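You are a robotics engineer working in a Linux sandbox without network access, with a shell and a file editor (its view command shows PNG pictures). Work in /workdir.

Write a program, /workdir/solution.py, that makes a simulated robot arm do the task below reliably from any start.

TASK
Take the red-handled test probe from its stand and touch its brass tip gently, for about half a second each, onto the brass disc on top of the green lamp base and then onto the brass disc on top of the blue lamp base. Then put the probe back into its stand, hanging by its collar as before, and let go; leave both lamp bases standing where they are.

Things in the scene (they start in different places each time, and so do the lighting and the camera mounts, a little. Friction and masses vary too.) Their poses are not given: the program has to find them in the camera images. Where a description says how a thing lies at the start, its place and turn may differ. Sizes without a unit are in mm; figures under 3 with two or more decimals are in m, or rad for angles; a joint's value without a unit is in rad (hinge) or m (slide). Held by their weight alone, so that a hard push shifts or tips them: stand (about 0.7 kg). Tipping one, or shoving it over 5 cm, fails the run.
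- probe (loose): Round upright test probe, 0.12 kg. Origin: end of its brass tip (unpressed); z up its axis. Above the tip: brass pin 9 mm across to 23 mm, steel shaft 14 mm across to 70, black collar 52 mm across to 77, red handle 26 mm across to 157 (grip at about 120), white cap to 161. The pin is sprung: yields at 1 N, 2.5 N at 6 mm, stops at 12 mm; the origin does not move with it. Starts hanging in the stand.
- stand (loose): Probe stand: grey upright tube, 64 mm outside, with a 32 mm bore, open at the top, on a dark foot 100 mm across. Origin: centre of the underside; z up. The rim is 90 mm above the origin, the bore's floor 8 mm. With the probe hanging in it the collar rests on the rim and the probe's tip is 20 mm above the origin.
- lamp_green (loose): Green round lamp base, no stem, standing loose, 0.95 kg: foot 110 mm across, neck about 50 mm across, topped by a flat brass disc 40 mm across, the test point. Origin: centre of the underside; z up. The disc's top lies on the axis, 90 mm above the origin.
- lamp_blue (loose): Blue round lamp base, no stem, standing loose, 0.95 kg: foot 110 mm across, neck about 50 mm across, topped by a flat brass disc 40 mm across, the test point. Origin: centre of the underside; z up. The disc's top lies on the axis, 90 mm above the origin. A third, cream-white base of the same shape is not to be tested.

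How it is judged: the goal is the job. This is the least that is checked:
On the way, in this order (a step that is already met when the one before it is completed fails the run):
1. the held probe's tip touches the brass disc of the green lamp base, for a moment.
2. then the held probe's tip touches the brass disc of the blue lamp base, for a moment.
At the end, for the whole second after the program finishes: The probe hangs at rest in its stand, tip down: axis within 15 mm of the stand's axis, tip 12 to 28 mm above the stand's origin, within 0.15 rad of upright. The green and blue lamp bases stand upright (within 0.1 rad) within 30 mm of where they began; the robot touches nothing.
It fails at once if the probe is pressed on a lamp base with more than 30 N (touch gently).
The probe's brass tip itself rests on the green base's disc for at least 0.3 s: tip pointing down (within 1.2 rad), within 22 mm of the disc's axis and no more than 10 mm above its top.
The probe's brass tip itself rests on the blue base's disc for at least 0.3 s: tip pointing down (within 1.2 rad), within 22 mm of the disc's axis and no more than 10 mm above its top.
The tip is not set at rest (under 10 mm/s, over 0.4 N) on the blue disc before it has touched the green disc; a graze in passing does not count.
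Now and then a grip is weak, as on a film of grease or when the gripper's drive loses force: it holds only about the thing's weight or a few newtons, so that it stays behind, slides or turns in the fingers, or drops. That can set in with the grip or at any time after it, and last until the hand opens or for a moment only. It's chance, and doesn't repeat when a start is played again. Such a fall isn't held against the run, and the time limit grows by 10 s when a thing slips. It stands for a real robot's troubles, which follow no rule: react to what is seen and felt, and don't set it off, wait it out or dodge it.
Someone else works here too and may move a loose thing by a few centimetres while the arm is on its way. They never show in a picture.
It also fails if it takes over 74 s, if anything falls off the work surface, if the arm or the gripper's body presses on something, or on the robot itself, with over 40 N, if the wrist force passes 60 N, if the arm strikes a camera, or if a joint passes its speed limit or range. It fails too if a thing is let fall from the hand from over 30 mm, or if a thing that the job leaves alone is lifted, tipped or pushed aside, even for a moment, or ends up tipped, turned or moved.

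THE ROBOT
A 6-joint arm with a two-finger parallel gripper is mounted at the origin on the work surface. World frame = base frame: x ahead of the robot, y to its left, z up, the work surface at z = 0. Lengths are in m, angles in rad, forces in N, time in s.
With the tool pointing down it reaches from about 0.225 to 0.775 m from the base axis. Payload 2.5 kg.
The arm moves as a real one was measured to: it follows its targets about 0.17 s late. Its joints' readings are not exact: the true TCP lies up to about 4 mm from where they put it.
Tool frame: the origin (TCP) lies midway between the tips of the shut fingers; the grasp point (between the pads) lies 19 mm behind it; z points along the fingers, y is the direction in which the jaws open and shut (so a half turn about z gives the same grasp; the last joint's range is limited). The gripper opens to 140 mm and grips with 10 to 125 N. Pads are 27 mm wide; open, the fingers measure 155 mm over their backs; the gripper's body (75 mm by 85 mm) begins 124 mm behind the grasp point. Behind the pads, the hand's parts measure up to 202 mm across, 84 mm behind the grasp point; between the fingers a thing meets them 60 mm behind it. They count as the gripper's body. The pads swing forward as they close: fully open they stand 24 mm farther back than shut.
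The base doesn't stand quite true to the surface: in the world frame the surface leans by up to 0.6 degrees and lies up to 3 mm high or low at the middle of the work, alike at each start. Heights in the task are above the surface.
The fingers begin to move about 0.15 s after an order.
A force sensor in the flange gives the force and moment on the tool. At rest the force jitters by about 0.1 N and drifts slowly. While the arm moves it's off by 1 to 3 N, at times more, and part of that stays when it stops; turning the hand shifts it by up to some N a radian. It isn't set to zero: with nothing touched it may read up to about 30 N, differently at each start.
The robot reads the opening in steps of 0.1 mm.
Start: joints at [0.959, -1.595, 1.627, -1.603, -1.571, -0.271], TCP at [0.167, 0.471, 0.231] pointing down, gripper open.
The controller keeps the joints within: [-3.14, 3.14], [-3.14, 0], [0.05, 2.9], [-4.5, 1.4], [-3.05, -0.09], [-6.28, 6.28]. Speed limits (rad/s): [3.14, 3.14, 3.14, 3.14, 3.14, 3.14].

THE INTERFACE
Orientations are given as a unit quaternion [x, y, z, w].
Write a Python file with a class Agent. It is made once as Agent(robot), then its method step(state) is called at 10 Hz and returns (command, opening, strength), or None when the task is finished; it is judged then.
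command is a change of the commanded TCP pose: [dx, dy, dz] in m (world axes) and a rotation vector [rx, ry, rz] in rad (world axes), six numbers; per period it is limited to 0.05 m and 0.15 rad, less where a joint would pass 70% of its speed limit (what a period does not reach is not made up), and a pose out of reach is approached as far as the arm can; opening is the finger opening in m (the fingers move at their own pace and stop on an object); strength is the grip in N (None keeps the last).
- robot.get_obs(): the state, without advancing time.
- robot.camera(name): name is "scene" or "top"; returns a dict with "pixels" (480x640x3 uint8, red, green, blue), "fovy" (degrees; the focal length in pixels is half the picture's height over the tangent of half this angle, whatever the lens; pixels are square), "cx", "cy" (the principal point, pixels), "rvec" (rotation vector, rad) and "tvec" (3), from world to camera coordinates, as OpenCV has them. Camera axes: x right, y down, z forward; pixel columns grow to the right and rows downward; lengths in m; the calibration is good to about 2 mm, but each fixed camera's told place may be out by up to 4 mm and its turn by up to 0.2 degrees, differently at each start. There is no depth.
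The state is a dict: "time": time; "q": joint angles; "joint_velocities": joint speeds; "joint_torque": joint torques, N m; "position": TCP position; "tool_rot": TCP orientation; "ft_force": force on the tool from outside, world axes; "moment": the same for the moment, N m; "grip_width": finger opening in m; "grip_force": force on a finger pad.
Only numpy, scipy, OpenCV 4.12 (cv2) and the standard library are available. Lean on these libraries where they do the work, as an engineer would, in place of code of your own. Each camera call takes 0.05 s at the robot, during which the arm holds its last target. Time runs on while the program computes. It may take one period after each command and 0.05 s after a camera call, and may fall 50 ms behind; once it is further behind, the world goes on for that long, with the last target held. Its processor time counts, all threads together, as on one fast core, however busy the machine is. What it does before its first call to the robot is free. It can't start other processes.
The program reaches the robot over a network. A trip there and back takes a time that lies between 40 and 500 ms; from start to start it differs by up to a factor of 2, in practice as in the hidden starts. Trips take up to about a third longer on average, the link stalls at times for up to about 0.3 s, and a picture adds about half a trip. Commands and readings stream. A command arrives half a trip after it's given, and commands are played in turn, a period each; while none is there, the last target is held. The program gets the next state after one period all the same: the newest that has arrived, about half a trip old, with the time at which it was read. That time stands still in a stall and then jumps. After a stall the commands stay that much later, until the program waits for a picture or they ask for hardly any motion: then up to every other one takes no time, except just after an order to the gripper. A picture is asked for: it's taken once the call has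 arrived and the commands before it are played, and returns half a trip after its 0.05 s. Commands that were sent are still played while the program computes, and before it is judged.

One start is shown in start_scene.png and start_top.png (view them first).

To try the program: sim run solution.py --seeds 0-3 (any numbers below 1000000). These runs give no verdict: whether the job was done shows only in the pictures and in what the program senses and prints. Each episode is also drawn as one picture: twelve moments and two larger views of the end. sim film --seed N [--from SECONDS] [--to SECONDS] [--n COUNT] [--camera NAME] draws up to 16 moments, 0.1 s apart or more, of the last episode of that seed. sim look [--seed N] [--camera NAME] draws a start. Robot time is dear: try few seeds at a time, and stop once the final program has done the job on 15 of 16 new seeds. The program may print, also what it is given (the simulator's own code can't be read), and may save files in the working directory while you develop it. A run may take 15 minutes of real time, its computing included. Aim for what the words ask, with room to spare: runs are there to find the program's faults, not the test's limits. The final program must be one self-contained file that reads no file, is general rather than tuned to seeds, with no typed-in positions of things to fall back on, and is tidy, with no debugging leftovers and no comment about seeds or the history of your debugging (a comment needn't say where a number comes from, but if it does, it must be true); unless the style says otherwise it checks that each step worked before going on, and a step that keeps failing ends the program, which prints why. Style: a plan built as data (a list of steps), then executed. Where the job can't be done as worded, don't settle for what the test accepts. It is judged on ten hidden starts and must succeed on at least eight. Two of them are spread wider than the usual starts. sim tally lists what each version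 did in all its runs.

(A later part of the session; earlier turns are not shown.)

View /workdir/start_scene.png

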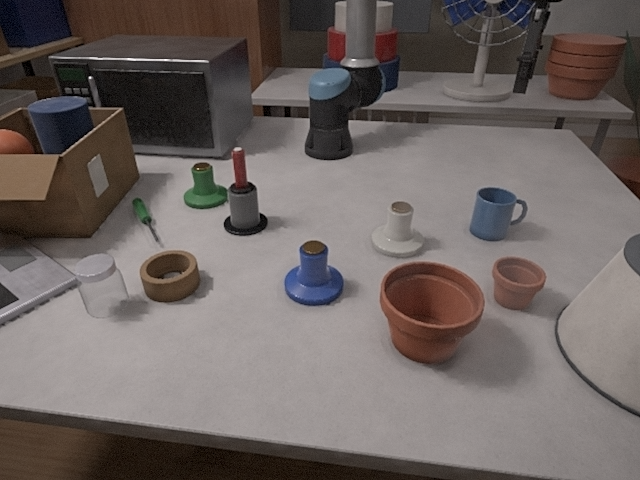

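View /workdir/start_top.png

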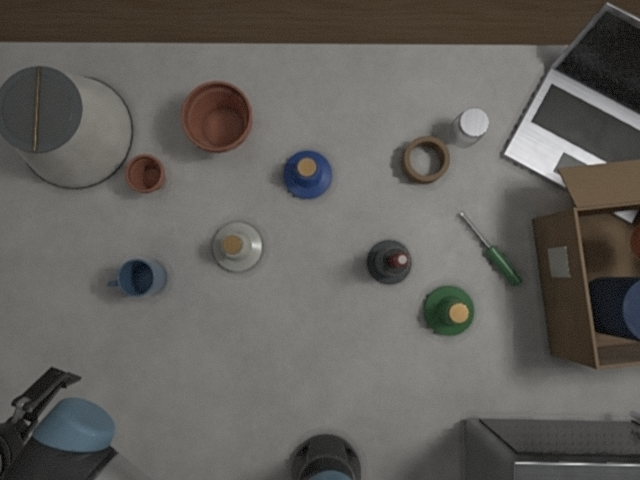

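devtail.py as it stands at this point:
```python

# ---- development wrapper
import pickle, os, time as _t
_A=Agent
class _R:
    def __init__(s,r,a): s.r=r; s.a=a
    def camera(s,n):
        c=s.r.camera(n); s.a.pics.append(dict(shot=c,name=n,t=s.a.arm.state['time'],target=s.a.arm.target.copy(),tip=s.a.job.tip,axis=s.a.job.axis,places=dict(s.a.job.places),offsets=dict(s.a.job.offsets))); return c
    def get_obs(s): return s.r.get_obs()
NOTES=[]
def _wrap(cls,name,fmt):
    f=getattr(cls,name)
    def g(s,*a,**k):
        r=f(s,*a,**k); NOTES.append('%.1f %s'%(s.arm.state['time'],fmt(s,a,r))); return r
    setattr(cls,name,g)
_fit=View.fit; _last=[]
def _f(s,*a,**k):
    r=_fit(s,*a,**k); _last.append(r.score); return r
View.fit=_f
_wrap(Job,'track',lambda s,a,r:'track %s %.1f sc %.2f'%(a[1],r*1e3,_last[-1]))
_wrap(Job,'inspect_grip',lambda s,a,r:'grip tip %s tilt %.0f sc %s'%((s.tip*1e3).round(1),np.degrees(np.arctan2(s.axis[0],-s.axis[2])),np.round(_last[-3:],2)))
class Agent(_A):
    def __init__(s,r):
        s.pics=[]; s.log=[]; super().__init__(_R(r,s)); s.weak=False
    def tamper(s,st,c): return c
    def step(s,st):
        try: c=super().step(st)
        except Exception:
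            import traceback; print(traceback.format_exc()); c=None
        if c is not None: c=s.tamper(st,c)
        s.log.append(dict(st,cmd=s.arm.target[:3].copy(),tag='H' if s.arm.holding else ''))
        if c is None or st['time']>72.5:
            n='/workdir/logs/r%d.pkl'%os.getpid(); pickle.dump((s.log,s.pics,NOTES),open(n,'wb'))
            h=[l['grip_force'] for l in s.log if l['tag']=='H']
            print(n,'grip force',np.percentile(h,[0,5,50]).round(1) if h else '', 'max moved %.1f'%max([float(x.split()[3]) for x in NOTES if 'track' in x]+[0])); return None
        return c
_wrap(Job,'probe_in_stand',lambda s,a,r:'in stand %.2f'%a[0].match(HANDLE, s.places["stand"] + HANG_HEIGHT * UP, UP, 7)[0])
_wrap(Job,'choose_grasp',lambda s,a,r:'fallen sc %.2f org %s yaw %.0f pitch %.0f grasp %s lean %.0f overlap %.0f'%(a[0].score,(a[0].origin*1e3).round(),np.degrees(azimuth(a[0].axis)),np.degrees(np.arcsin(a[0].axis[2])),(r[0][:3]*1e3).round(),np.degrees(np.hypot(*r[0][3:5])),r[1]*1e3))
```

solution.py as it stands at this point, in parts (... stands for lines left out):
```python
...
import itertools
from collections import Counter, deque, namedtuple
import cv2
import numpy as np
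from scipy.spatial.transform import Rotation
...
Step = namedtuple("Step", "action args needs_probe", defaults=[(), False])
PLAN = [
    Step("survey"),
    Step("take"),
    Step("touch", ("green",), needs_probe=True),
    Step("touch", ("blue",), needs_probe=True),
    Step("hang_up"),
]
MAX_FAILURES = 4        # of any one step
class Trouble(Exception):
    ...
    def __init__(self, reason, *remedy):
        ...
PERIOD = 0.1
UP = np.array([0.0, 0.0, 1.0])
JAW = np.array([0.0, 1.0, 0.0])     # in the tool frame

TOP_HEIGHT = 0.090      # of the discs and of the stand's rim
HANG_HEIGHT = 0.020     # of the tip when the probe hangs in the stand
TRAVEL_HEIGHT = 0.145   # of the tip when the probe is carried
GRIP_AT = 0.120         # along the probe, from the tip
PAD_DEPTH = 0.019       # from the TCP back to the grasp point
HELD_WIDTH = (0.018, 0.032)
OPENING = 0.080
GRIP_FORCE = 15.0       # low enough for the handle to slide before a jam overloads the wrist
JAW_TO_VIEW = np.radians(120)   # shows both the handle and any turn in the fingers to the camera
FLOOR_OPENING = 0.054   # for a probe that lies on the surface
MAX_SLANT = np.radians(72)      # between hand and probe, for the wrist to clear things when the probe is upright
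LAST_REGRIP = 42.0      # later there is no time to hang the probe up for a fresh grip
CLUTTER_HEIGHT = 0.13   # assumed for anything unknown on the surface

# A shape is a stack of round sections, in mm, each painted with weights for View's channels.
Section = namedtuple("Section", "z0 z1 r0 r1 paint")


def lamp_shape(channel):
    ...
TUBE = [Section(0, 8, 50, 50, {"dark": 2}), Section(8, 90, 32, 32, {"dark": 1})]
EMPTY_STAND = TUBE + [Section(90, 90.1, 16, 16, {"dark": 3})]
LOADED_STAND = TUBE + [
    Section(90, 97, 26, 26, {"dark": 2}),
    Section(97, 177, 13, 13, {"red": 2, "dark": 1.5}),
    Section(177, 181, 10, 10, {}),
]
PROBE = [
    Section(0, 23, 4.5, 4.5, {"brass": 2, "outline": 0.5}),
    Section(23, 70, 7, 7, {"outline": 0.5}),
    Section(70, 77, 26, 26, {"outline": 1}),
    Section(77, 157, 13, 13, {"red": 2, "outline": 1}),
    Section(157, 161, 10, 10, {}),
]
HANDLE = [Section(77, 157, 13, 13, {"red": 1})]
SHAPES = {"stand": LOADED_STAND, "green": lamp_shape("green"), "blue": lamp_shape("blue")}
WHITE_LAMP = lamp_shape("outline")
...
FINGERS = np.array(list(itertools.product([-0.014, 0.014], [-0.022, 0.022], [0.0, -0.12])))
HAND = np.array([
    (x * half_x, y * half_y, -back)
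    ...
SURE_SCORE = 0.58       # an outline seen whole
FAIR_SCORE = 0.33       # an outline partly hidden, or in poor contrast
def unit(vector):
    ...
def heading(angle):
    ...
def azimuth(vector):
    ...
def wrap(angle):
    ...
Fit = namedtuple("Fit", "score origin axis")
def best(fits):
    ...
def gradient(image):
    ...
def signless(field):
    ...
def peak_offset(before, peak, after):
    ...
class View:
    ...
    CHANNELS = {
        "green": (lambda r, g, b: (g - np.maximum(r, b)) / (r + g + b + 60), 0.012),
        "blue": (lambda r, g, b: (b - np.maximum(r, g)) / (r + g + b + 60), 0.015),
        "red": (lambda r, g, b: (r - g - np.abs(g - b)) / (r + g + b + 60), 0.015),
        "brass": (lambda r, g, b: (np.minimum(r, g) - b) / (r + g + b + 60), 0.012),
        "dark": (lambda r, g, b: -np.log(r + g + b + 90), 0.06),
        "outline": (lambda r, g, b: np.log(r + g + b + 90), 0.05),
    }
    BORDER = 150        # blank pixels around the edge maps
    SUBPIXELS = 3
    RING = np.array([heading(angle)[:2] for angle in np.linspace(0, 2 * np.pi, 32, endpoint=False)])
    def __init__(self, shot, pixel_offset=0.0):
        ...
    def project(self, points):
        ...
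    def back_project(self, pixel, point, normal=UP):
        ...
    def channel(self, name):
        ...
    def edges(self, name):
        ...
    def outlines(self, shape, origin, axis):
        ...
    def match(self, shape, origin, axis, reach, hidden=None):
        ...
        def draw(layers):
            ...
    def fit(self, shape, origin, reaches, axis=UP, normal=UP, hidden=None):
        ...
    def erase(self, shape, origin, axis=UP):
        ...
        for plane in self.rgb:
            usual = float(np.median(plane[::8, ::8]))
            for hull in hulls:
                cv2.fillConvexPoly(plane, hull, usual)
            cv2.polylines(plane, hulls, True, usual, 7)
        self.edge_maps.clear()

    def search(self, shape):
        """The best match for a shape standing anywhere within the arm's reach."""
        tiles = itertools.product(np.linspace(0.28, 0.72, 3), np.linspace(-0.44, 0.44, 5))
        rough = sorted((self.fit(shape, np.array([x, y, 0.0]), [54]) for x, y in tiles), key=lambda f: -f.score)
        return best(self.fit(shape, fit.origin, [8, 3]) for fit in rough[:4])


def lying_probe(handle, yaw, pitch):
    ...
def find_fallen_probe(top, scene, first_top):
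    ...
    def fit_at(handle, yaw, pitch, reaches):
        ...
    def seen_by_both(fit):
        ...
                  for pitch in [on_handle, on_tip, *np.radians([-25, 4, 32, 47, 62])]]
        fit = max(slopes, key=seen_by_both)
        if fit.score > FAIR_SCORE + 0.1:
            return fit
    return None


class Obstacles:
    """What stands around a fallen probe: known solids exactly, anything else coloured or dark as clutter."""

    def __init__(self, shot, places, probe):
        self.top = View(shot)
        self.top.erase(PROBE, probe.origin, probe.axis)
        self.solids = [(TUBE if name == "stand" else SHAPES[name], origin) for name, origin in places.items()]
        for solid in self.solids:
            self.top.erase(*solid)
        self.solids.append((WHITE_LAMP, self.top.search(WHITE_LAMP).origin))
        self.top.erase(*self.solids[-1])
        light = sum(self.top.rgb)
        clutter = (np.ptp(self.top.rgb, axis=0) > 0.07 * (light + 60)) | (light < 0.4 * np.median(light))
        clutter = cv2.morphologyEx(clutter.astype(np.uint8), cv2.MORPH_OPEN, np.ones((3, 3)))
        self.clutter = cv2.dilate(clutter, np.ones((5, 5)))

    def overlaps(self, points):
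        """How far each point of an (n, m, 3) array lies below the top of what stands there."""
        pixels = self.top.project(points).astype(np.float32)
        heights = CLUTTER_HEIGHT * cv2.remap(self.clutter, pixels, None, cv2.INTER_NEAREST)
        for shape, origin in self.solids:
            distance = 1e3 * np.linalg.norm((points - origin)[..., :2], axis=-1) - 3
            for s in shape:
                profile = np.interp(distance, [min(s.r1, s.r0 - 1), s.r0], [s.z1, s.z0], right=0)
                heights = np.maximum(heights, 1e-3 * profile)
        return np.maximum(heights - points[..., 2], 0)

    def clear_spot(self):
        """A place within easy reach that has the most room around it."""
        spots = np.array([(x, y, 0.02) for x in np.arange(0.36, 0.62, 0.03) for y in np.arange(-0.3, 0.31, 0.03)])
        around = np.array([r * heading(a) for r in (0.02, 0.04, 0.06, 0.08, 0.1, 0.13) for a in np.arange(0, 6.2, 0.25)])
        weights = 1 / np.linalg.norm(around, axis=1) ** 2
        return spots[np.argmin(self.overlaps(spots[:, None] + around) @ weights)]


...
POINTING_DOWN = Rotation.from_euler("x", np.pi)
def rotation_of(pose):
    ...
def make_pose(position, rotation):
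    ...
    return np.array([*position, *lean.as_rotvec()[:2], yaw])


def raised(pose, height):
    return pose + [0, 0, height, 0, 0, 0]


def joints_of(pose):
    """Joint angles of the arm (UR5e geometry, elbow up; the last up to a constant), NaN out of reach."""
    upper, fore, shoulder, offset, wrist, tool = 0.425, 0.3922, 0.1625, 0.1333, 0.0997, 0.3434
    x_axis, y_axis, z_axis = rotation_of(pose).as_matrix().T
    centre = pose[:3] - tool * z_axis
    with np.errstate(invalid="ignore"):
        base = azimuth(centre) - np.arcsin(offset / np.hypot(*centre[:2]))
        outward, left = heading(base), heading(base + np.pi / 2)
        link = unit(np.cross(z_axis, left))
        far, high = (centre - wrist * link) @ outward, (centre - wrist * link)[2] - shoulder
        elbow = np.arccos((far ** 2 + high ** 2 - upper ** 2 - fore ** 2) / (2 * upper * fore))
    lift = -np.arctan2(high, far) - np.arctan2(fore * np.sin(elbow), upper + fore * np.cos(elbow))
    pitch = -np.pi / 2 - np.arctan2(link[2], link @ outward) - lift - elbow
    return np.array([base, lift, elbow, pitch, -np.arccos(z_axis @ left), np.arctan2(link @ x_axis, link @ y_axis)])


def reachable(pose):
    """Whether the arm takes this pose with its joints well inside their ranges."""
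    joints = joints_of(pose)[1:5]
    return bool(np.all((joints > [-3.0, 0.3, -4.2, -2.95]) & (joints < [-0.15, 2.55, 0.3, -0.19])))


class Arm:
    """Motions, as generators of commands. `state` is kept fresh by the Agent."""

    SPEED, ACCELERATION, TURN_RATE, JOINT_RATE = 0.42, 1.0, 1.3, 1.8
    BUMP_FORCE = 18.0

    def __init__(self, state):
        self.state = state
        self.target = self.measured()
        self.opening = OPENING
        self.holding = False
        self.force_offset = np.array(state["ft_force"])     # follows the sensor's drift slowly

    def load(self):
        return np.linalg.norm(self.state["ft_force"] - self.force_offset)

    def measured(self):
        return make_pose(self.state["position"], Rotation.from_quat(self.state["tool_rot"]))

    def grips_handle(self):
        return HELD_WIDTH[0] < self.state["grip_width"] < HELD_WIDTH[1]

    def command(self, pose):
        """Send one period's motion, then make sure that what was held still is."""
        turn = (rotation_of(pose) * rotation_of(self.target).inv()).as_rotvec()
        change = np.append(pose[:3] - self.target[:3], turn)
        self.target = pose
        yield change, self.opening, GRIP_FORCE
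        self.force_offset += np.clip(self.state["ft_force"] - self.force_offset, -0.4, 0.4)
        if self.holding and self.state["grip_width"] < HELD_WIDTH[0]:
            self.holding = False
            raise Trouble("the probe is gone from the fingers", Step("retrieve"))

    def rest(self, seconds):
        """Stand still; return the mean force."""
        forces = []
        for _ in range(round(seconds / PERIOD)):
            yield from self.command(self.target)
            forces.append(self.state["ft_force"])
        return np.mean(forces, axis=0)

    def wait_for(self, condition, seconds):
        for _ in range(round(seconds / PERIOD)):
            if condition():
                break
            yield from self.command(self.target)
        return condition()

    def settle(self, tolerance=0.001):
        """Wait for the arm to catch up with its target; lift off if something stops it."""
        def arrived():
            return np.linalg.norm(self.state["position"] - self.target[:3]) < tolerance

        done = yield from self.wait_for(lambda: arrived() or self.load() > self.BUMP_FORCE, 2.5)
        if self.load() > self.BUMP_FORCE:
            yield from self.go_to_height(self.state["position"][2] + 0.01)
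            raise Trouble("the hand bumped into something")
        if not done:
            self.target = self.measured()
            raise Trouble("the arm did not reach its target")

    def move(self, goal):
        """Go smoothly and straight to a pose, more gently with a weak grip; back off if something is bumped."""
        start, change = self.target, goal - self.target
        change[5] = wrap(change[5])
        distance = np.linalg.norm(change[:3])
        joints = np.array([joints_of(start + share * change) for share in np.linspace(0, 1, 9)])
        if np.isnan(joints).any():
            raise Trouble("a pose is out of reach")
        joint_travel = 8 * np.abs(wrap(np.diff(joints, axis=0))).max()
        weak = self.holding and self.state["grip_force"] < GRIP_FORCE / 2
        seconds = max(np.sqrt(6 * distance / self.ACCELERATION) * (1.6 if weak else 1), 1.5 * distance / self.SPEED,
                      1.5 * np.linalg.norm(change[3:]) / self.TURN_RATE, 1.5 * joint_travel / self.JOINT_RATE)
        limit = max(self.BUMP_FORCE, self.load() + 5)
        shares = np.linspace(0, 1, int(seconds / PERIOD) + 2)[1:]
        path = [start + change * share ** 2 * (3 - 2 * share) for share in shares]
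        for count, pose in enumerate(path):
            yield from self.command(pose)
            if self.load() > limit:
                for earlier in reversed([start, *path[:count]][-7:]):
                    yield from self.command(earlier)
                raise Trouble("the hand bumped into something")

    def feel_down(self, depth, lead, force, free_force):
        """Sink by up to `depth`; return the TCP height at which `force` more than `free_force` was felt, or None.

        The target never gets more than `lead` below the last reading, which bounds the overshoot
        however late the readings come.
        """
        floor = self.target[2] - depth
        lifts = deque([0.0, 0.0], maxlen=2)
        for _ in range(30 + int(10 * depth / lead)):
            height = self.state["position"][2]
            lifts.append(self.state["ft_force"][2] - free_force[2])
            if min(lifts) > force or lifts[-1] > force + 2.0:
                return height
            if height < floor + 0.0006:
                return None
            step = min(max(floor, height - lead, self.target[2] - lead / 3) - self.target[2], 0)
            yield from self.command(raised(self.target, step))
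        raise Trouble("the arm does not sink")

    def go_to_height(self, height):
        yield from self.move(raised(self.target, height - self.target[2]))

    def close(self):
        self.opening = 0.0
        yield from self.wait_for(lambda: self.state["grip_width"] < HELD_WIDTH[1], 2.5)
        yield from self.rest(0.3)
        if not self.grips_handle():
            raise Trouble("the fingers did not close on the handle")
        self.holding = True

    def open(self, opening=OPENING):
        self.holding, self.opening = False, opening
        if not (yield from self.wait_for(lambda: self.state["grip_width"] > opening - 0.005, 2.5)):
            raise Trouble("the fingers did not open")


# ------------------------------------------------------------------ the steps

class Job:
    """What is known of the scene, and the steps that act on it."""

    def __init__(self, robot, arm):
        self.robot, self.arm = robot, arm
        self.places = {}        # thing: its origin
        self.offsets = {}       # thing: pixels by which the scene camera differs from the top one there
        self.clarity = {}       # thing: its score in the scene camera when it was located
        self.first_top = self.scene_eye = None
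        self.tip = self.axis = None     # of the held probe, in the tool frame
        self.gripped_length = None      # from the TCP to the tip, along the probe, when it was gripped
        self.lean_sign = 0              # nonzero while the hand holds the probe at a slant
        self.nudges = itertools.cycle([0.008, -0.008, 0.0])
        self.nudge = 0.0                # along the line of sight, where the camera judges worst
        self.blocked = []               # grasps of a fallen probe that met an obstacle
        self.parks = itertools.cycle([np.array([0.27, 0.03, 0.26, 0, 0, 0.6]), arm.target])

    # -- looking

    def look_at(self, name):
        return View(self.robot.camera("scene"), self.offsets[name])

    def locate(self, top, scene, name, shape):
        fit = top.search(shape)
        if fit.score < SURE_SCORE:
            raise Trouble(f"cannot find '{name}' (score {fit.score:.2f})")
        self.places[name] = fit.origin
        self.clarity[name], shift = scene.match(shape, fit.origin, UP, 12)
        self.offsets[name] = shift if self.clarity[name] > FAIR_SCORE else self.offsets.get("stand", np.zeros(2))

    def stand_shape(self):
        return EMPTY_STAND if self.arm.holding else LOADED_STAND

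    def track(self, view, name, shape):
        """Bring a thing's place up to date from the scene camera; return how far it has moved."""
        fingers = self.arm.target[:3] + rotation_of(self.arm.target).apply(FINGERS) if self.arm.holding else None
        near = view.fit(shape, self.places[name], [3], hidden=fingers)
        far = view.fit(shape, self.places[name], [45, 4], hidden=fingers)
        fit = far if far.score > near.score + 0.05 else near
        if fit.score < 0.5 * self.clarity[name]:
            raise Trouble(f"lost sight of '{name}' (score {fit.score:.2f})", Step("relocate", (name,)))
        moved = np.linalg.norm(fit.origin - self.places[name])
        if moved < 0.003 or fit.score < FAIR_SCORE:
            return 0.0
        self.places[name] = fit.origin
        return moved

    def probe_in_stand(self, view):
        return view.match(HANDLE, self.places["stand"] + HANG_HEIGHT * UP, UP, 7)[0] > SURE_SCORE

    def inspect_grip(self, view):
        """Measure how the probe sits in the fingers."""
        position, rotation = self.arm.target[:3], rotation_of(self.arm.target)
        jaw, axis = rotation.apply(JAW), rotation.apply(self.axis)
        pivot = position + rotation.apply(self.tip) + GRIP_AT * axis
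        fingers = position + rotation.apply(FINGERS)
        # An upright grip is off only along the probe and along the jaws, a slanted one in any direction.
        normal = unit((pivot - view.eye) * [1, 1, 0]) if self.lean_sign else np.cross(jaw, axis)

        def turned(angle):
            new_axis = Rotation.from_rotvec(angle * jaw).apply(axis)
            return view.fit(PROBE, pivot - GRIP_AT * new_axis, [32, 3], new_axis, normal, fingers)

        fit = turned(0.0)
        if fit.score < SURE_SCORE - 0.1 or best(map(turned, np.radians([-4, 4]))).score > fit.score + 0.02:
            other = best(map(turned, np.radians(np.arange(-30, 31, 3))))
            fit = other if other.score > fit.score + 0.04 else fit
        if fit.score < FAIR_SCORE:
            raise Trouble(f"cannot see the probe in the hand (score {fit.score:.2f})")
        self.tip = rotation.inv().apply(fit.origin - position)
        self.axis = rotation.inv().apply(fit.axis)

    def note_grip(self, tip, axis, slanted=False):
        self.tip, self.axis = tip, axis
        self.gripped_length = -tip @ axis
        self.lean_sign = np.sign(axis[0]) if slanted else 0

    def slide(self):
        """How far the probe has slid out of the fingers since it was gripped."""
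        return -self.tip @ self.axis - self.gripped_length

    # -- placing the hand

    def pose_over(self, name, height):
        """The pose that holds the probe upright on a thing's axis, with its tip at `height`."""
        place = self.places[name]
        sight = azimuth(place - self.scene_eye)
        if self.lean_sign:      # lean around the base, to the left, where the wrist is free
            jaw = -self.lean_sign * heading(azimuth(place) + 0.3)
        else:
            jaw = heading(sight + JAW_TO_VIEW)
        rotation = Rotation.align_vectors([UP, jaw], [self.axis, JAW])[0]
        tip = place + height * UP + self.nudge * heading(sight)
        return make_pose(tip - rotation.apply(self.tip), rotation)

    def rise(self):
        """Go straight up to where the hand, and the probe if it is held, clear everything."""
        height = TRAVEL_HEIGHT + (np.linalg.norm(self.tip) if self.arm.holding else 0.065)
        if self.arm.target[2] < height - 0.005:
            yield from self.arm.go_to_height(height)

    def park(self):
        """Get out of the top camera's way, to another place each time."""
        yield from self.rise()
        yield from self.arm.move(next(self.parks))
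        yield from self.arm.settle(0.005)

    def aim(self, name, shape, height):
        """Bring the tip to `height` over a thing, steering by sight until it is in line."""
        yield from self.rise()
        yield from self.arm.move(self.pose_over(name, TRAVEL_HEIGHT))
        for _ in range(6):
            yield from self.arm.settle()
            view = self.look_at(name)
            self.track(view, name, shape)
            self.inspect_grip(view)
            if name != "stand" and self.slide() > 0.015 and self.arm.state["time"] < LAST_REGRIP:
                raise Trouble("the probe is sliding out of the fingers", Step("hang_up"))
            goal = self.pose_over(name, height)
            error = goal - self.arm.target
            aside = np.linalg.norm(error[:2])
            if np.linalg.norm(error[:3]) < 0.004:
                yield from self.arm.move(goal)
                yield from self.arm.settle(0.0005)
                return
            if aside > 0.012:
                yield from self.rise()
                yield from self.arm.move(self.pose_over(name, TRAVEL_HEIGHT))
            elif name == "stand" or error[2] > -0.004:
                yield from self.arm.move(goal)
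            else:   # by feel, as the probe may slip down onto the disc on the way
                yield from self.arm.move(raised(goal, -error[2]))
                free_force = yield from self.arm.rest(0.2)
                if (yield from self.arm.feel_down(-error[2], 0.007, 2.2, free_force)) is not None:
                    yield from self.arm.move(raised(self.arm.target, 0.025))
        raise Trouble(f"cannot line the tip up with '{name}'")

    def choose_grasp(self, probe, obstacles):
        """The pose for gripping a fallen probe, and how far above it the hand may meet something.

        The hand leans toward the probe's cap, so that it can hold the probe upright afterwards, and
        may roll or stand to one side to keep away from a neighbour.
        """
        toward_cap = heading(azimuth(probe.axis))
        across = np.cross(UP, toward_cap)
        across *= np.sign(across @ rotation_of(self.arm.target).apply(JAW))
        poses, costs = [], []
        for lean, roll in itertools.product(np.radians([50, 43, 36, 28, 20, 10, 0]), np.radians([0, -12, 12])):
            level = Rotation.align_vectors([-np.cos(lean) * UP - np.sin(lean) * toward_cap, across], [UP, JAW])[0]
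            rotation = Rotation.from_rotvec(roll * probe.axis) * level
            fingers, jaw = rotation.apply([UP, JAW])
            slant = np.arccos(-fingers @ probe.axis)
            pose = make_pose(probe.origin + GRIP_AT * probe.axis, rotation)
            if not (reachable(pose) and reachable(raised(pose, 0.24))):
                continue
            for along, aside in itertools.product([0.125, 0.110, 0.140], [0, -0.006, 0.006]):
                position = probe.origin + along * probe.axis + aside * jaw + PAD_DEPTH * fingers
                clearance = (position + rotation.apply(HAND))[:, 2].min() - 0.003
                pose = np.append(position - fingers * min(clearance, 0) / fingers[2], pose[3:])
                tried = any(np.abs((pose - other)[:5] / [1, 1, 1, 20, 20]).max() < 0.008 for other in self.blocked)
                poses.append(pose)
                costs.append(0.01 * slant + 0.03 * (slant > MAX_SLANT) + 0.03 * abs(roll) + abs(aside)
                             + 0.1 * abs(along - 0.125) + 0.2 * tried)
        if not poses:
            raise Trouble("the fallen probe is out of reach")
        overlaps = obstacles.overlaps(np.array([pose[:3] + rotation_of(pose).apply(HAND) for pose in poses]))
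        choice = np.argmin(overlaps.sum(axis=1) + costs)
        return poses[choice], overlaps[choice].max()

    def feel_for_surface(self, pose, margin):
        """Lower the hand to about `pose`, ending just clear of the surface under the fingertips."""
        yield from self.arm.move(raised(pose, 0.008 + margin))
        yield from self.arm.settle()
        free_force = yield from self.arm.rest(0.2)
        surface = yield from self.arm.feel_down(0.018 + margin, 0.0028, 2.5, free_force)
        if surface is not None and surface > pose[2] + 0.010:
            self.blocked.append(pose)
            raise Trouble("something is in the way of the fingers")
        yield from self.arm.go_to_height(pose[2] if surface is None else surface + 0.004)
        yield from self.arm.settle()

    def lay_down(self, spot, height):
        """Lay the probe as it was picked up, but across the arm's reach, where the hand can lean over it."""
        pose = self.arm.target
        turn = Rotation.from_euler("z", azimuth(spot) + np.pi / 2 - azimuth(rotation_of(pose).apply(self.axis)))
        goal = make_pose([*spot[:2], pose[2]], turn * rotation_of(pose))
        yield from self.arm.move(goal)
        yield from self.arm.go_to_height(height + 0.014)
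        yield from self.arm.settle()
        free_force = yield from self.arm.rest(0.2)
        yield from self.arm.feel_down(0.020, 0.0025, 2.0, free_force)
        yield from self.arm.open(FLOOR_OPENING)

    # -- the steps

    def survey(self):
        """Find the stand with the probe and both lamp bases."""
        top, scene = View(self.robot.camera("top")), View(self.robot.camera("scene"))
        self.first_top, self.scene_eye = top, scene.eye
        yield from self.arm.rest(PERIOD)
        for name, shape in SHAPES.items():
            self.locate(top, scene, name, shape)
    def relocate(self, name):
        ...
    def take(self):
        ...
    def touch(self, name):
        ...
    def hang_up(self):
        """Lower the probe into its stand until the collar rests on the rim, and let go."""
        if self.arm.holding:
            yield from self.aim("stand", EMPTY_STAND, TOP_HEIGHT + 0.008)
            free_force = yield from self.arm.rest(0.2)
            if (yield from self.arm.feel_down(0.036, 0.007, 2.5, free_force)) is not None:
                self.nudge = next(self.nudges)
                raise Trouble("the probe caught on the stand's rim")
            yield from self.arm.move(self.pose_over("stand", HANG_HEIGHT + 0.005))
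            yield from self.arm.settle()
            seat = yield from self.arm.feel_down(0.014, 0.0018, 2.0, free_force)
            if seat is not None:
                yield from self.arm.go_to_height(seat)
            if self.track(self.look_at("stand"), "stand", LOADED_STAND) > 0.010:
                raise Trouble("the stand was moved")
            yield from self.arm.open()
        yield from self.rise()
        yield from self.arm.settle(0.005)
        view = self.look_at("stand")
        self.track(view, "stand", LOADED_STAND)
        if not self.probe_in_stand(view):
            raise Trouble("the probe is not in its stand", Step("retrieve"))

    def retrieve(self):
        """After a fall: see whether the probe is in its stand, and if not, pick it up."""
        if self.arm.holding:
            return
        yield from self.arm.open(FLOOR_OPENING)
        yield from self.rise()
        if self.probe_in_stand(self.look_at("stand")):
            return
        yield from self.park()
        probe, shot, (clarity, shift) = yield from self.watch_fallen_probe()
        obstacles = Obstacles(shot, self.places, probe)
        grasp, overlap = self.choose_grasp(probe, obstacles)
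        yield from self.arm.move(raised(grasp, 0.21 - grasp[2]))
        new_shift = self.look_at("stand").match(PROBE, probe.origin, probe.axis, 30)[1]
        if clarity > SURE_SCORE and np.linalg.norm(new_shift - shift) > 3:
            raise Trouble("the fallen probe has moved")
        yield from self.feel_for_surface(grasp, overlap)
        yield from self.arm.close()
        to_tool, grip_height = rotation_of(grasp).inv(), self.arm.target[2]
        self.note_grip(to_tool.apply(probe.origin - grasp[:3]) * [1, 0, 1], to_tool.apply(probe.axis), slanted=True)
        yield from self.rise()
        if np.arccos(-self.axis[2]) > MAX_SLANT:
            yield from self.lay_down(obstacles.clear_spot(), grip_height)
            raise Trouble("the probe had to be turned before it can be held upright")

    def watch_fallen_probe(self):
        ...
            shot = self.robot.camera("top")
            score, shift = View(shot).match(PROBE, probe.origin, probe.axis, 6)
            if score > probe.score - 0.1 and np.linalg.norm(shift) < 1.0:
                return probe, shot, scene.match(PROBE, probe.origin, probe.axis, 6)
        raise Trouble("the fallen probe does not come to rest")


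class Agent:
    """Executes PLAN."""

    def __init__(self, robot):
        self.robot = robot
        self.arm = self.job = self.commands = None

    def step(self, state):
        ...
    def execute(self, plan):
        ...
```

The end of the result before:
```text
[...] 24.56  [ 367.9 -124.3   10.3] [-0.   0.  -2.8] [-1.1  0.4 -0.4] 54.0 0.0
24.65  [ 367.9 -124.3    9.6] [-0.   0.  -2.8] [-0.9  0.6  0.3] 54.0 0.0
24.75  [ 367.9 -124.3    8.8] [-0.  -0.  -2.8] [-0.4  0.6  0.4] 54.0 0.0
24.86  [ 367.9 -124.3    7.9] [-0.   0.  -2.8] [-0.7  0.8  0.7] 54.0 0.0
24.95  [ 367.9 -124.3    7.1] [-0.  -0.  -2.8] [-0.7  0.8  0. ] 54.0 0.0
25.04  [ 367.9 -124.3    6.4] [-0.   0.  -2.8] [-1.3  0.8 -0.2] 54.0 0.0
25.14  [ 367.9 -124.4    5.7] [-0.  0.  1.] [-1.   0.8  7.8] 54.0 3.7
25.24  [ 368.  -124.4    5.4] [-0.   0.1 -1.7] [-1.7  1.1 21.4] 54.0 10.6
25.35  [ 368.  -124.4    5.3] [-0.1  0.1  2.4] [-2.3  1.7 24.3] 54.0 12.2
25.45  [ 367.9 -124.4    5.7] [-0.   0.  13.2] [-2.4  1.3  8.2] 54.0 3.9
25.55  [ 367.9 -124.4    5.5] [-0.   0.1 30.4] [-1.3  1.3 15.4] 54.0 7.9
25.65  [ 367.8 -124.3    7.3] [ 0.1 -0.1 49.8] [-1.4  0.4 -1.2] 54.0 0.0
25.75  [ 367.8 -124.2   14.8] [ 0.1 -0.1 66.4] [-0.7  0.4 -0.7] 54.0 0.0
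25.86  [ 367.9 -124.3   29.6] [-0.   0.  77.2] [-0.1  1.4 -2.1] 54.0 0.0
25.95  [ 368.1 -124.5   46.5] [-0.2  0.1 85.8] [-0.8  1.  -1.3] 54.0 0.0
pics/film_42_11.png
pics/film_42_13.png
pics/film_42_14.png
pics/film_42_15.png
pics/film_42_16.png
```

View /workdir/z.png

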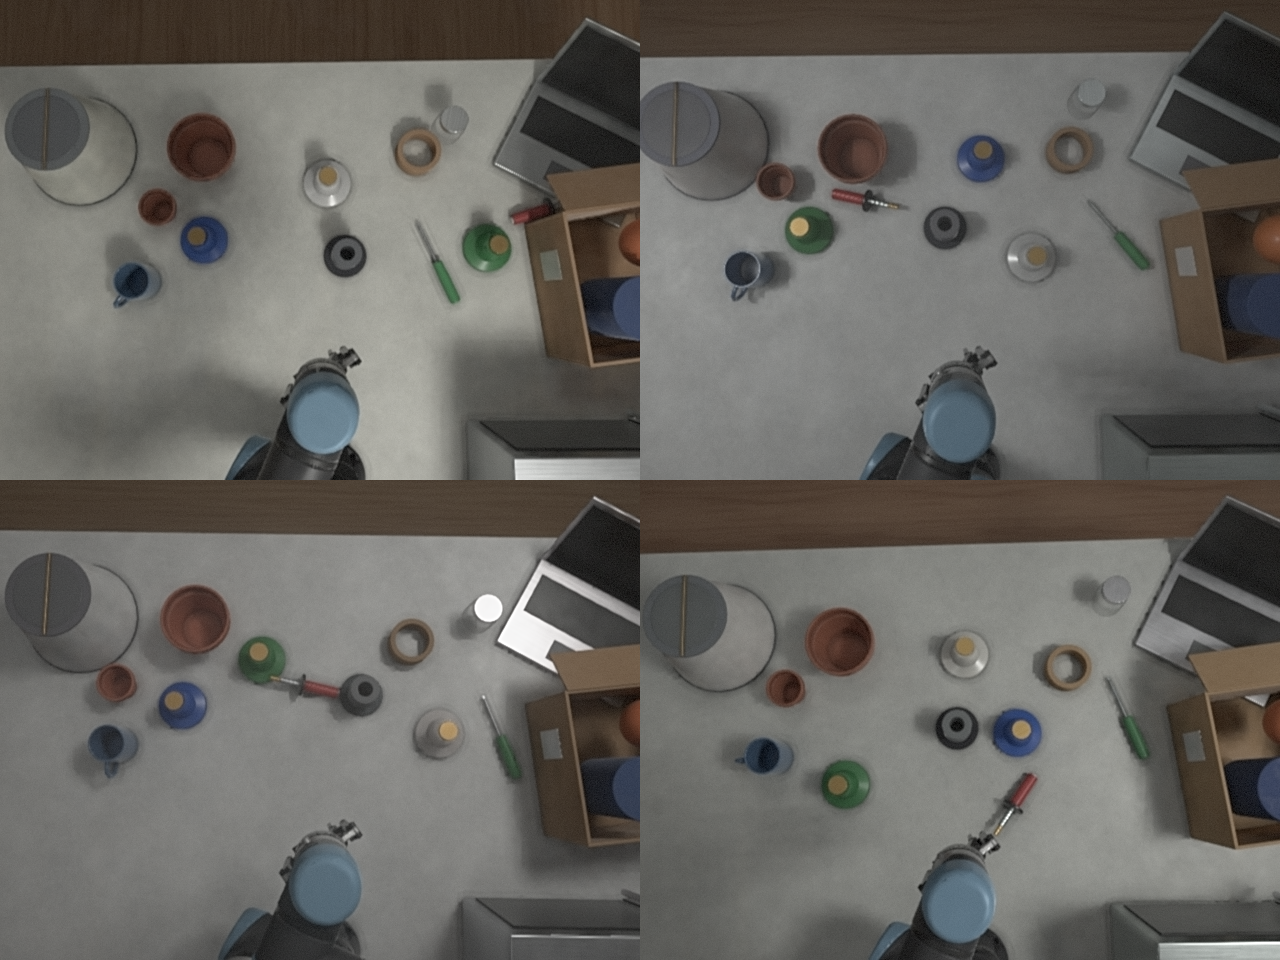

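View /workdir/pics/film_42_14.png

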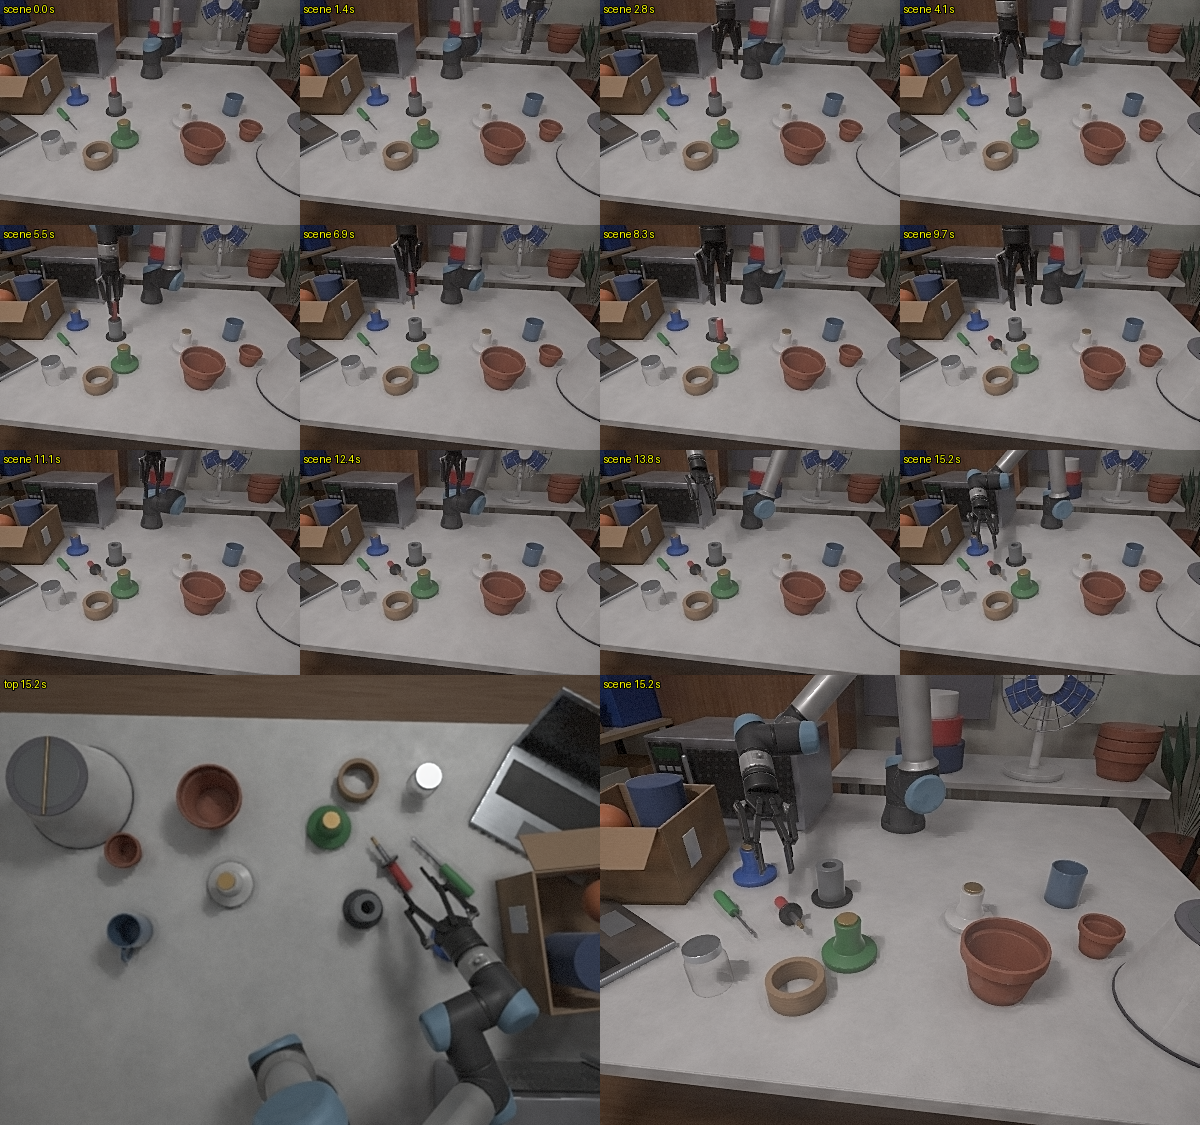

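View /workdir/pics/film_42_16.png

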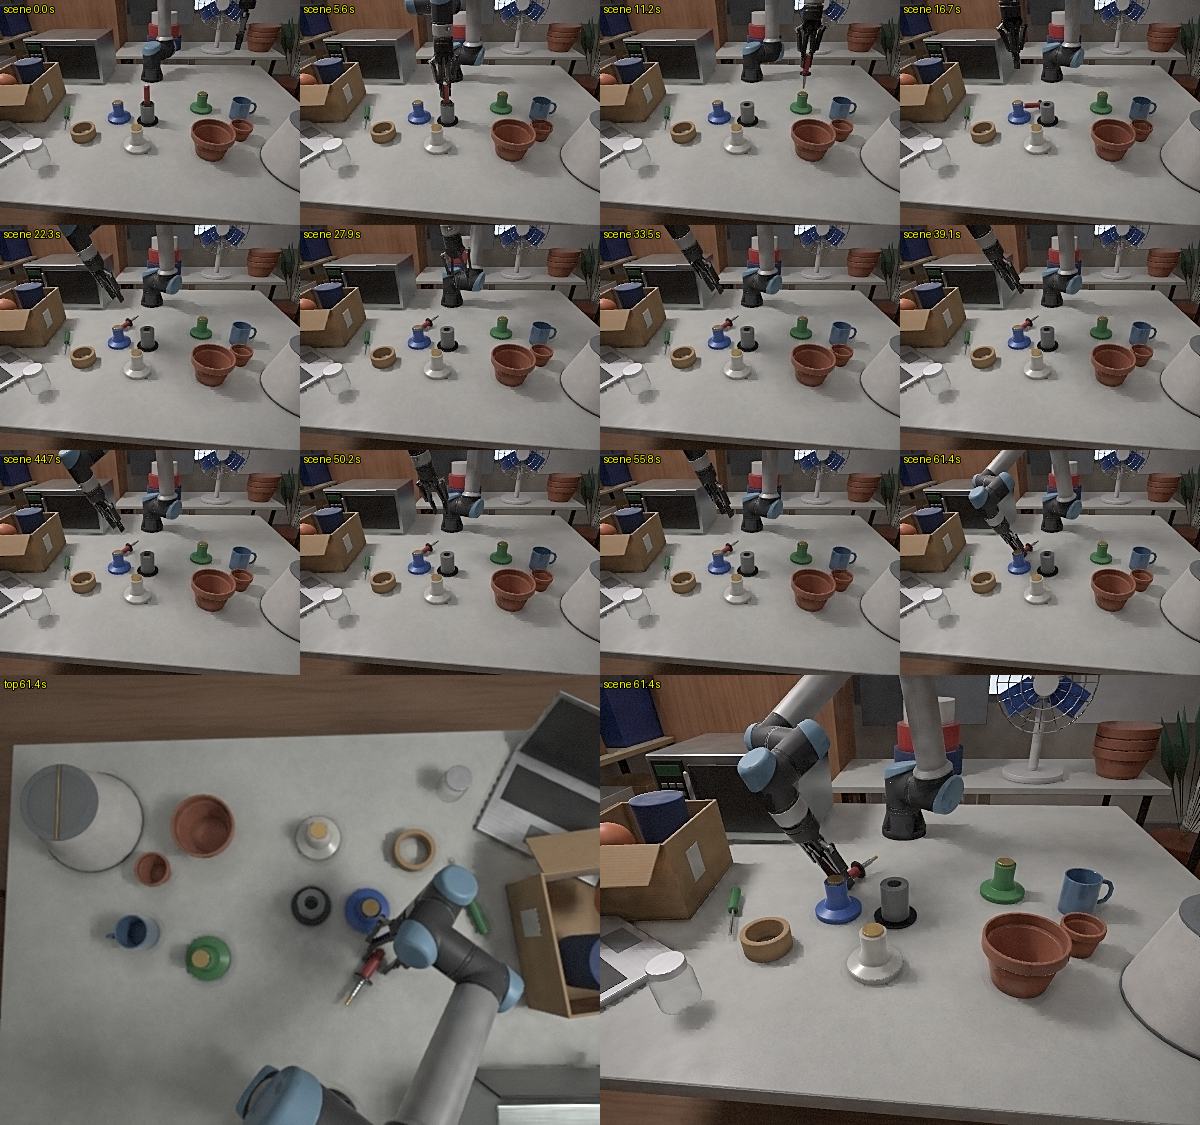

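```bash
cd /workdir; python3 - <<'E'
s=open('solution.py').read()
def rep(a,b):
    global s
    assert s.count(a)==1,(s.count(a),a)
    s=s.replace(a,b)
# lift-off without the bump guard
rep('''    def close(self):''','''    def lift_off(self, height):
        """Ease a contact at once by going to a TCP height close by."""
        yield from self.command(raised(self.target, height - self.target[2]))
        yield from self.wait_for(lambda: self.state["position"][2] > height - 0.001 and self.load() < 8, 1.5)

    def close(self):''')
rep('''            yield from self.go_to_height(self.state["position"][2] + 0.01)
''','''            yield from self.lift_off(self.state["position"][2] + 0.005)
''')
rep('''            if seat is not None:
                yield from self.arm.go_to_height(seat)''','''            if seat is not None:
                yield from self.arm.lift_off(seat)''')
rep('''is not None:
                self.nudge = next(self.nudges)
''','''is not None:
                yield from self.arm.lift_off(self.arm.target[2] + 0.012)
                self.nudge = next(self.nudges)
''')
rep('''                    yield from self.arm.move(raised(self.arm.target, 0.025))''','''                    yield from self.arm.lift_off(self.arm.target[2] + 0.012)
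                    yield from self.rise()''')
rep('HELD_WIDTH = (0.018, 0.032)','HELD_WIDTH = (0.010, 0.032)')
rep('''    def grips_handle(self):
        return HELD_WIDTH[0] < self.state["grip_width"] < HELD_WIDTH[1]

''','')
rep('''        if not self.grips_handle():
            raise Trouble("the fingers did not close on the handle")''','''        if not HELD_WIDTH[0] < self.state["grip_width"] < HELD_WIDTH[1]:
            raise Trouble("the fingers did not close on the probe")''')
# kinematics with wrist points
a=s.index('def joints_of'); b=s.index('class Arm:')
s=s[:a]+'''def kinematics(pose):
    """Joint angles (UR5e geometry, elbow up; the last up to a constant; NaN out of reach) and the wrist's corners."""
    upper, fore, shoulder, offset, wrist, tool = 0.425, 0.3922, 0.1625, 0.1333, 0.0997, 0.3434
    x_axis, y_axis, z_axis = rotation_of(pose).as_matrix().T
    centre = pose[:3] - tool * z_axis
    with np.errstate(invalid="ignore"):
        base = azimuth(centre) - np.arcsin(offset / np.hypot(*centre[:2]))
        outward, left = heading(base), heading(base + np.pi / 2)
        link = unit(np.cross(z_axis, left))
        corner = centre - wrist * link
        far, high = corner @ outward, corner[2] - shoulder
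        elbow = np.arccos((far ** 2 + high ** 2 - upper ** 2 - fore ** 2) / (2 * upper * fore))
    lift = -np.arctan2(high, far) - np.arctan2(fore * np.sin(elbow), upper + fore * np.cos(elbow))
    pitch = -np.pi / 2 - np.arctan2(link[2], link @ outward) - lift - elbow
    joints = np.array([base, lift, elbow, pitch, -np.arccos(z_axis @ left), np.arctan2(link @ x_axis, link @ y_axis)])
    return joints, np.array([centre, corner, corner - offset * left])


def safe(pose):
    """Whether the joints are well inside their ranges, and the wrist is high or else within its lane."""
    joints, wrist = kinematics(pose)
    in_range = (joints[1:5] > [-3.0, 0.3, -4.2, -2.95]) & (joints[1:5] < [-0.15, 2.55, 0.3, -0.19])
    clear = (wrist[:, 2] > WRIST_HEIGHT) | ((wrist[:, 1] > WRIST_LANE[0]) & (wrist[:, 1] < WRIST_LANE[1]))
    return in_range.all() and clear.all()


'''+s[b:]
rep('joints_of(start + share * change)','kinematics(start + share * change)[0]')
rep('''CLUTTER_HEIGHT = 0.13 ''','''WRIST_HEIGHT = 0.32     # the wrist comes lower only within WRIST_LANE, as tall things stand at the sides
WRIST_LANE = (-0.20, 0.38)      # in y
CLUTTER_HEIGHT = 0.13 ''')
rep('''# assumed for anything unknown on the surface''','''# the most that is assumed for unknown things on the surface''')
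rep('''PAD_DEPTH =''','''SHAFT_GRIP_AT = 0.045   # only for moving a fallen probe whose handle is hard to get at
PAD_DEPTH =''')
# obstacles
a=s.index('class Obstacles'); b=s.index('    def clear_spot')
s=s[:a]+'''class Obstacles:
    """What stands around a fallen probe: known solids by their shapes, and whatever both cameras see as clutter."""

    def __init__(self, top, scene, places, probe):
        self.solids = [(TUBE if name == "stand" else SHAPES[name], origin) for name, origin in places.items()]
        top.erase(PROBE, probe.origin, probe.axis)
        for solid in self.solids:
            top.erase(*solid)
        self.solids.append((WHITE_LAMP, top.search(WHITE_LAMP).origin))
        top.erase(*self.solids[-1])
        self.clutter = [(view, view.clutter()) for view in (top, scene)]

    def overlaps(self, points):
        """How far each point of an (n, m, 3) array lies below the top of what stands there."""
        heights = np.zeros(points.shape[:2])
        for level in np.arange(0.0, CLUTTER_HEIGHT, 0.01):
            column = points * [1, 1, 0] + level * UP
            seen = [cv2.remap(mask, view.project(column).astype(np.float32), None, cv2.INTER_NEAREST)
                    for view, mask in self.clutter]
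            heights[np.all(seen, axis=0)] = level + 0.01
        for shape, origin in self.solids:
            distance = 1e3 * np.linalg.norm((points - origin)[..., :2], axis=-1) - 3
            for s in shape:
                profile = np.interp(distance, [min(s.r1, s.r0 - 1), s.r0], [s.z1, s.z0], right=0)
                heights = np.maximum(heights, 1e-3 * profile)
        return np.maximum(heights - points[..., 2], 0)

'''+s[b:]
rep('''    def search(self, shape):''','''    def clutter(self):
        """A mask of all that is more colourful or much darker than the work surface."""
        light = sum(self.rgb)
        mask = (np.ptp(self.rgb, axis=0) > 0.07 * (light + 60)) | (light < 0.4 * np.median(light))
        return cv2.dilate(cv2.morphologyEx(mask.astype(np.uint8), cv2.MORPH_OPEN, np.ones((3, 3))), np.ones((5, 5)))

    def search(self, shape):''')
rep('''for y in np.arange(-0.3, 0.31, 0.03)''','''for y in np.arange(-0.12, 0.13, 0.03)''')
a=s.index('    def choose_grasp('); b=s.index('    # -- the steps\n')
s=s[:a]+'''    def choose_grasp(self, probe, obstacles):
        """The best way to grip a fallen probe.

        The hand leans toward the probe's cap, so that it can hold the probe upright afterwards, and
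        may roll or stand to one side to keep away from a neighbour. Failing that it takes any grip
        by which the probe can be moved to a better place.
        """
        toward_cap = heading(azimuth(probe.axis))
        across = np.cross(UP, toward_cap)
        across *= np.sign(across @ rotation_of(self.arm.target).apply(JAW))
        options = []
        for lean, roll in itertools.product(np.radians([50, 43, 36, 28, 18, 0, -20]), np.radians([0, -13, 13])):
            level = Rotation.align_vectors([-np.cos(lean) * UP - np.sin(lean) * toward_cap, across], [UP, JAW])[0]
            rotation = Rotation.from_rotvec(roll * probe.axis) * level
            fingers, jaw = rotation.apply([UP, JAW])
            slant = np.arccos(-fingers @ probe.axis)
            hand, turn = rotation.apply(HAND), make_pose(UP, rotation)[3:]
            for along in [0.125, 0.110, 0.140] + [SHAFT_GRIP_AT] * bool(lean <= 0):
                middle = probe.origin + along * probe.axis + PAD_DEPTH * fingers
                middle -= fingers * min((middle + hand)[:, 2].min() - 0.003, 0) / fingers[2]
                if not (safe(np.append(middle, turn)) and safe(np.append(middle + 0.24 * UP, turn))):
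                    continue
                usable = slant < MAX_SLANT and along != SHAFT_GRIP_AT
                for aside in [0, -0.006, 0.006]:
                    pose = np.append(middle + aside * jaw, turn)
                    tried = any(np.abs((pose - other)[:5] / [1, 1, 1, 40, 40]).max() < 0.012 for other in self.blocked)
                    cost = 0.01 * slant + 0.03 * abs(roll) + abs(aside) + 0.1 * abs(along - 0.125)
                    options.append((pose, pose[:3] + hand, usable, cost + 0.04 * (not usable) + 0.5 * tried))
        if not options:
            raise Trouble("the fallen probe is out of reach")
        poses, hands, usable, costs = zip(*options)
        overlaps = obstacles.overlaps(np.array(hands))
        choice = np.argmin(overlaps.sum(axis=1) + costs)
        return Grasp(poses[choice], overlaps[choice].max(), usable[choice])

    def reach_down(self, grasp):
        """Lower the hand to a grasp, ending just clear of the surface; return whether the way was free."""
        height = grasp.pose[2]
        yield from self.arm.go_to_height(height + 0.008 + grasp.overlap)
        yield from self.arm.settle()
        free_force = yield from self.arm.rest(0.2)
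        surface = yield from self.arm.feel_down(0.018 + grasp.overlap, 0.0025, 2.5, free_force)
        yield from self.arm.lift_off(height if surface is None else surface + 0.004)
        return surface is None or surface < height + 0.010

    def lay_down(self, spot, height):
        """Lay the probe as it was picked up, but across the arm's reach, where the hand can lean over it."""
        rotation = rotation_of(self.arm.target)
        rotation = Rotation.from_euler("z", np.pi / 2 - azimuth(rotation.apply(self.axis))) * rotation
        middle = rotation.apply(self.tip + 0.1 * self.axis)
        yield from self.arm.move(make_pose([*(spot - middle)[:2], self.arm.target[2]], rotation))
        yield from self.arm.go_to_height(height + 0.012)
        yield from self.arm.settle()
        free_force = yield from self.arm.rest(0.2)
        surface = yield from self.arm.feel_down(0.022, 0.0025, 2.0, free_force)
        if surface is not None:
            yield from self.arm.lift_off(surface + 0.001)
        yield from self.arm.open(FLOOR_OPENING)

'''+s[b:]
a=s.index('        probe, shot, (clarity'); b=s.index('class Agent:')
s=s[:a]+'''        probe, top, scene = yield from self.watch_fallen_probe()
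        clarity, shift = scene.match(PROBE, probe.origin, probe.axis, 6)
        obstacles = Obstacles(top, scene, self.places, probe)
        for _ in range(3):
            grasp = self.choose_grasp(probe, obstacles)
            yield from self.arm.move(raised(grasp.pose, self.arm.target[2] - grasp.pose[2]))
            score, new_shift = self.look_at("stand").match(PROBE, probe.origin, probe.axis, 30)
            if min(clarity, score) > FAIR_SCORE + 0.1 and np.linalg.norm(new_shift - shift) > 3:
                raise Trouble("the fallen probe has moved")
            if (yield from self.reach_down(grasp)):
                break
            self.blocked.append(grasp.pose)
            yield from self.rise()
        else:
            raise Trouble("something is in the way of the fingers")
        yield from self.arm.close()
        to_tool, grip_height = rotation_of(grasp.pose).inv(), self.arm.target[2]
        tip = to_tool.apply(probe.origin - grasp.pose[:3]) * [1, 0, 1]      # the jaws centre it
        self.note_grip(tip, to_tool.apply(probe.axis), slanted=True)
        yield from self.rise()
        if not grasp.usable:
            yield from self.lay_down(obstacles.clear_spot(), grip_height)
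            raise Trouble("the probe had to be moved before it can be held upright")

    def watch_fallen_probe(self):
        """Wait until the probe lies still; return its fit and the top and scene views."""
        for _ in range(5):
            top, scene = View(self.robot.camera("top")), self.look_at("stand")
            probe = find_fallen_probe(top, scene, self.first_top)
            if probe is None:
                raise Trouble("cannot find the fallen probe")
            yield from self.arm.rest(0.2)
            score, shift = View(self.robot.camera("top")).match(PROBE, probe.origin, probe.axis, 6)
            if score > probe.score - 0.1 and np.linalg.norm(shift) < 1.0:
                return probe, top, scene
        raise Trouble("the fallen probe does not come to rest")


'''+s[b:]
rep('''class Job:
''','''# For a fallen probe: the hand's pose, how far above that pose it may meet something, and whether
# the probe can be held upright in this grip.
Grasp = namedtuple("Grasp", "pose overlap usable")


class Job:
''')
open('solution.py','w').write(s)
E
sed -i "s/np.degrees(np.hypot(\*r\[0\]\[3:5\])),r\[1\]\*1e3))/np.degrees(np.hypot(*r[0][3:5])),r[1]*1e3)+' usable %s'%r[2])/" devtail.py
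cat > offg.py <<'E'
import pickle,sys,time,numpy as np
from solution import *
class A: target=np.array([0.27,.03,.26,0,0,.6]); holding=False
for f in sys.argv[1:]:
    log,pics,_=pickle.load(open(f'logs/r{f}.pkl','rb'))
    i=[k for k,p in enumerate(pics) if p['name']=='top'][1]; t=time.process_time()
    top=View(pics[i]['shot']); sc=View(pics[i+1]['shot'],pics[i]['offsets']['stand']); pr=find_fallen_probe(top,sc,View(pics[0]['shot']))
    j=Job(None,A); ob=Obstacles(top,sc,pics[i]['places'],pr); print(f,'white',ob.solids[-1][1].round(3),'spot',ob.clear_spot().round(2))
    for k in range(3):
        g=j.choose_grasp(pr,ob); j.blocked.append(g.pose); print('   ',g.pose.round(3),round(g.overlap,3),g.usable,'along %.3f'%((g.pose[:3]-pr.origin)@pr.axis),round(time.process_time()-t,2))
E
python3 offg.py 480 483 484 2114 4383 13497
```

```text
480 white [0.65  0.001 0.   ] spot [0.36 0.09 0.02]
    [ 0.57  -0.44   0.009 -0.058  0.216  1.814] 0.113 False along 0.141 1.32
    [ 0.574 -0.454  0.009 -0.058  0.216  1.814] 0.113 False along 0.126 1.4
    [ 0.57  -0.44   0.009 -0.058  0.216  1.814] 0.113 False along 0.141 1.5
483 white [0.609 0.03  0.   ] spot [0.36 0.06 0.02]
    [ 0.592  0.211  0.017  0.32   0.432 -0.189] 0.004 True along 0.109 1.55
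    [ 0.609  0.213  0.018  0.32   0.432 -0.189] 0.006 True along 0.125 1.69
    [ 0.608  0.207  0.003  0.     0.    -0.209] 0.0 False along 0.127 1.85
484 white [ 0.473 -0.154  0.   ] spot [0.36 0.09 0.02]
    [ 0.599  0.196  0.013  0.339 -0.084  1.326] 0.0 False along 0.054 1.26
    [ 0.599  0.196  0.013  0.339 -0.084  1.326] 0.0 False along 0.054 1.33
    [ 0.599  0.196  0.013  0.339 -0.084  1.326] 0.0 False along 0.054 1.41
2114 white [ 0.481 -0.252  0.   ] spot [ 0.36 -0.09  0.02]
    [ 0.579  0.035  0.009  0.478 -0.102  1.361] 0.0 True along 0.106 1.04
    [ 0.576  0.019  0.009  0.478 -0.102  1.361] 0.002 True along 0.122 1.14
    [ 0.572 -0.     0.003  0.     0.     1.361] 0.0 False along 0.142 1.25
4383 white [0.681 0.001 0.   ] spot [0.36 0.12 0.02]
    [ 0.371 -0.127  0.017  0.107  0.527 -0.649] 0.0 True along 0.125 1.27
    [ 0.358 -0.118  0.019  0.195  0.636 -0.666] 0.0 True along 0.109 1.39
    [ 0.381 -0.141  0.018  0.107  0.527 -0.649] 0.012 True along 0.140 1.51
13497 white [0.338 0.16  0.   ] spot [ 0.36 -0.03  0.02]
    [ 0.459  0.058  0.011 -0.61   0.152  1.326] 0.0 True along 0.121 1.54
    [ 0.455  0.042  0.011 -0.61   0.152  1.326] 0.0 True along 0.105 1.75
    [ 0.463  0.074  0.009 -0.474  0.118  1.326] 0.002 True along 0.138 1.95
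```

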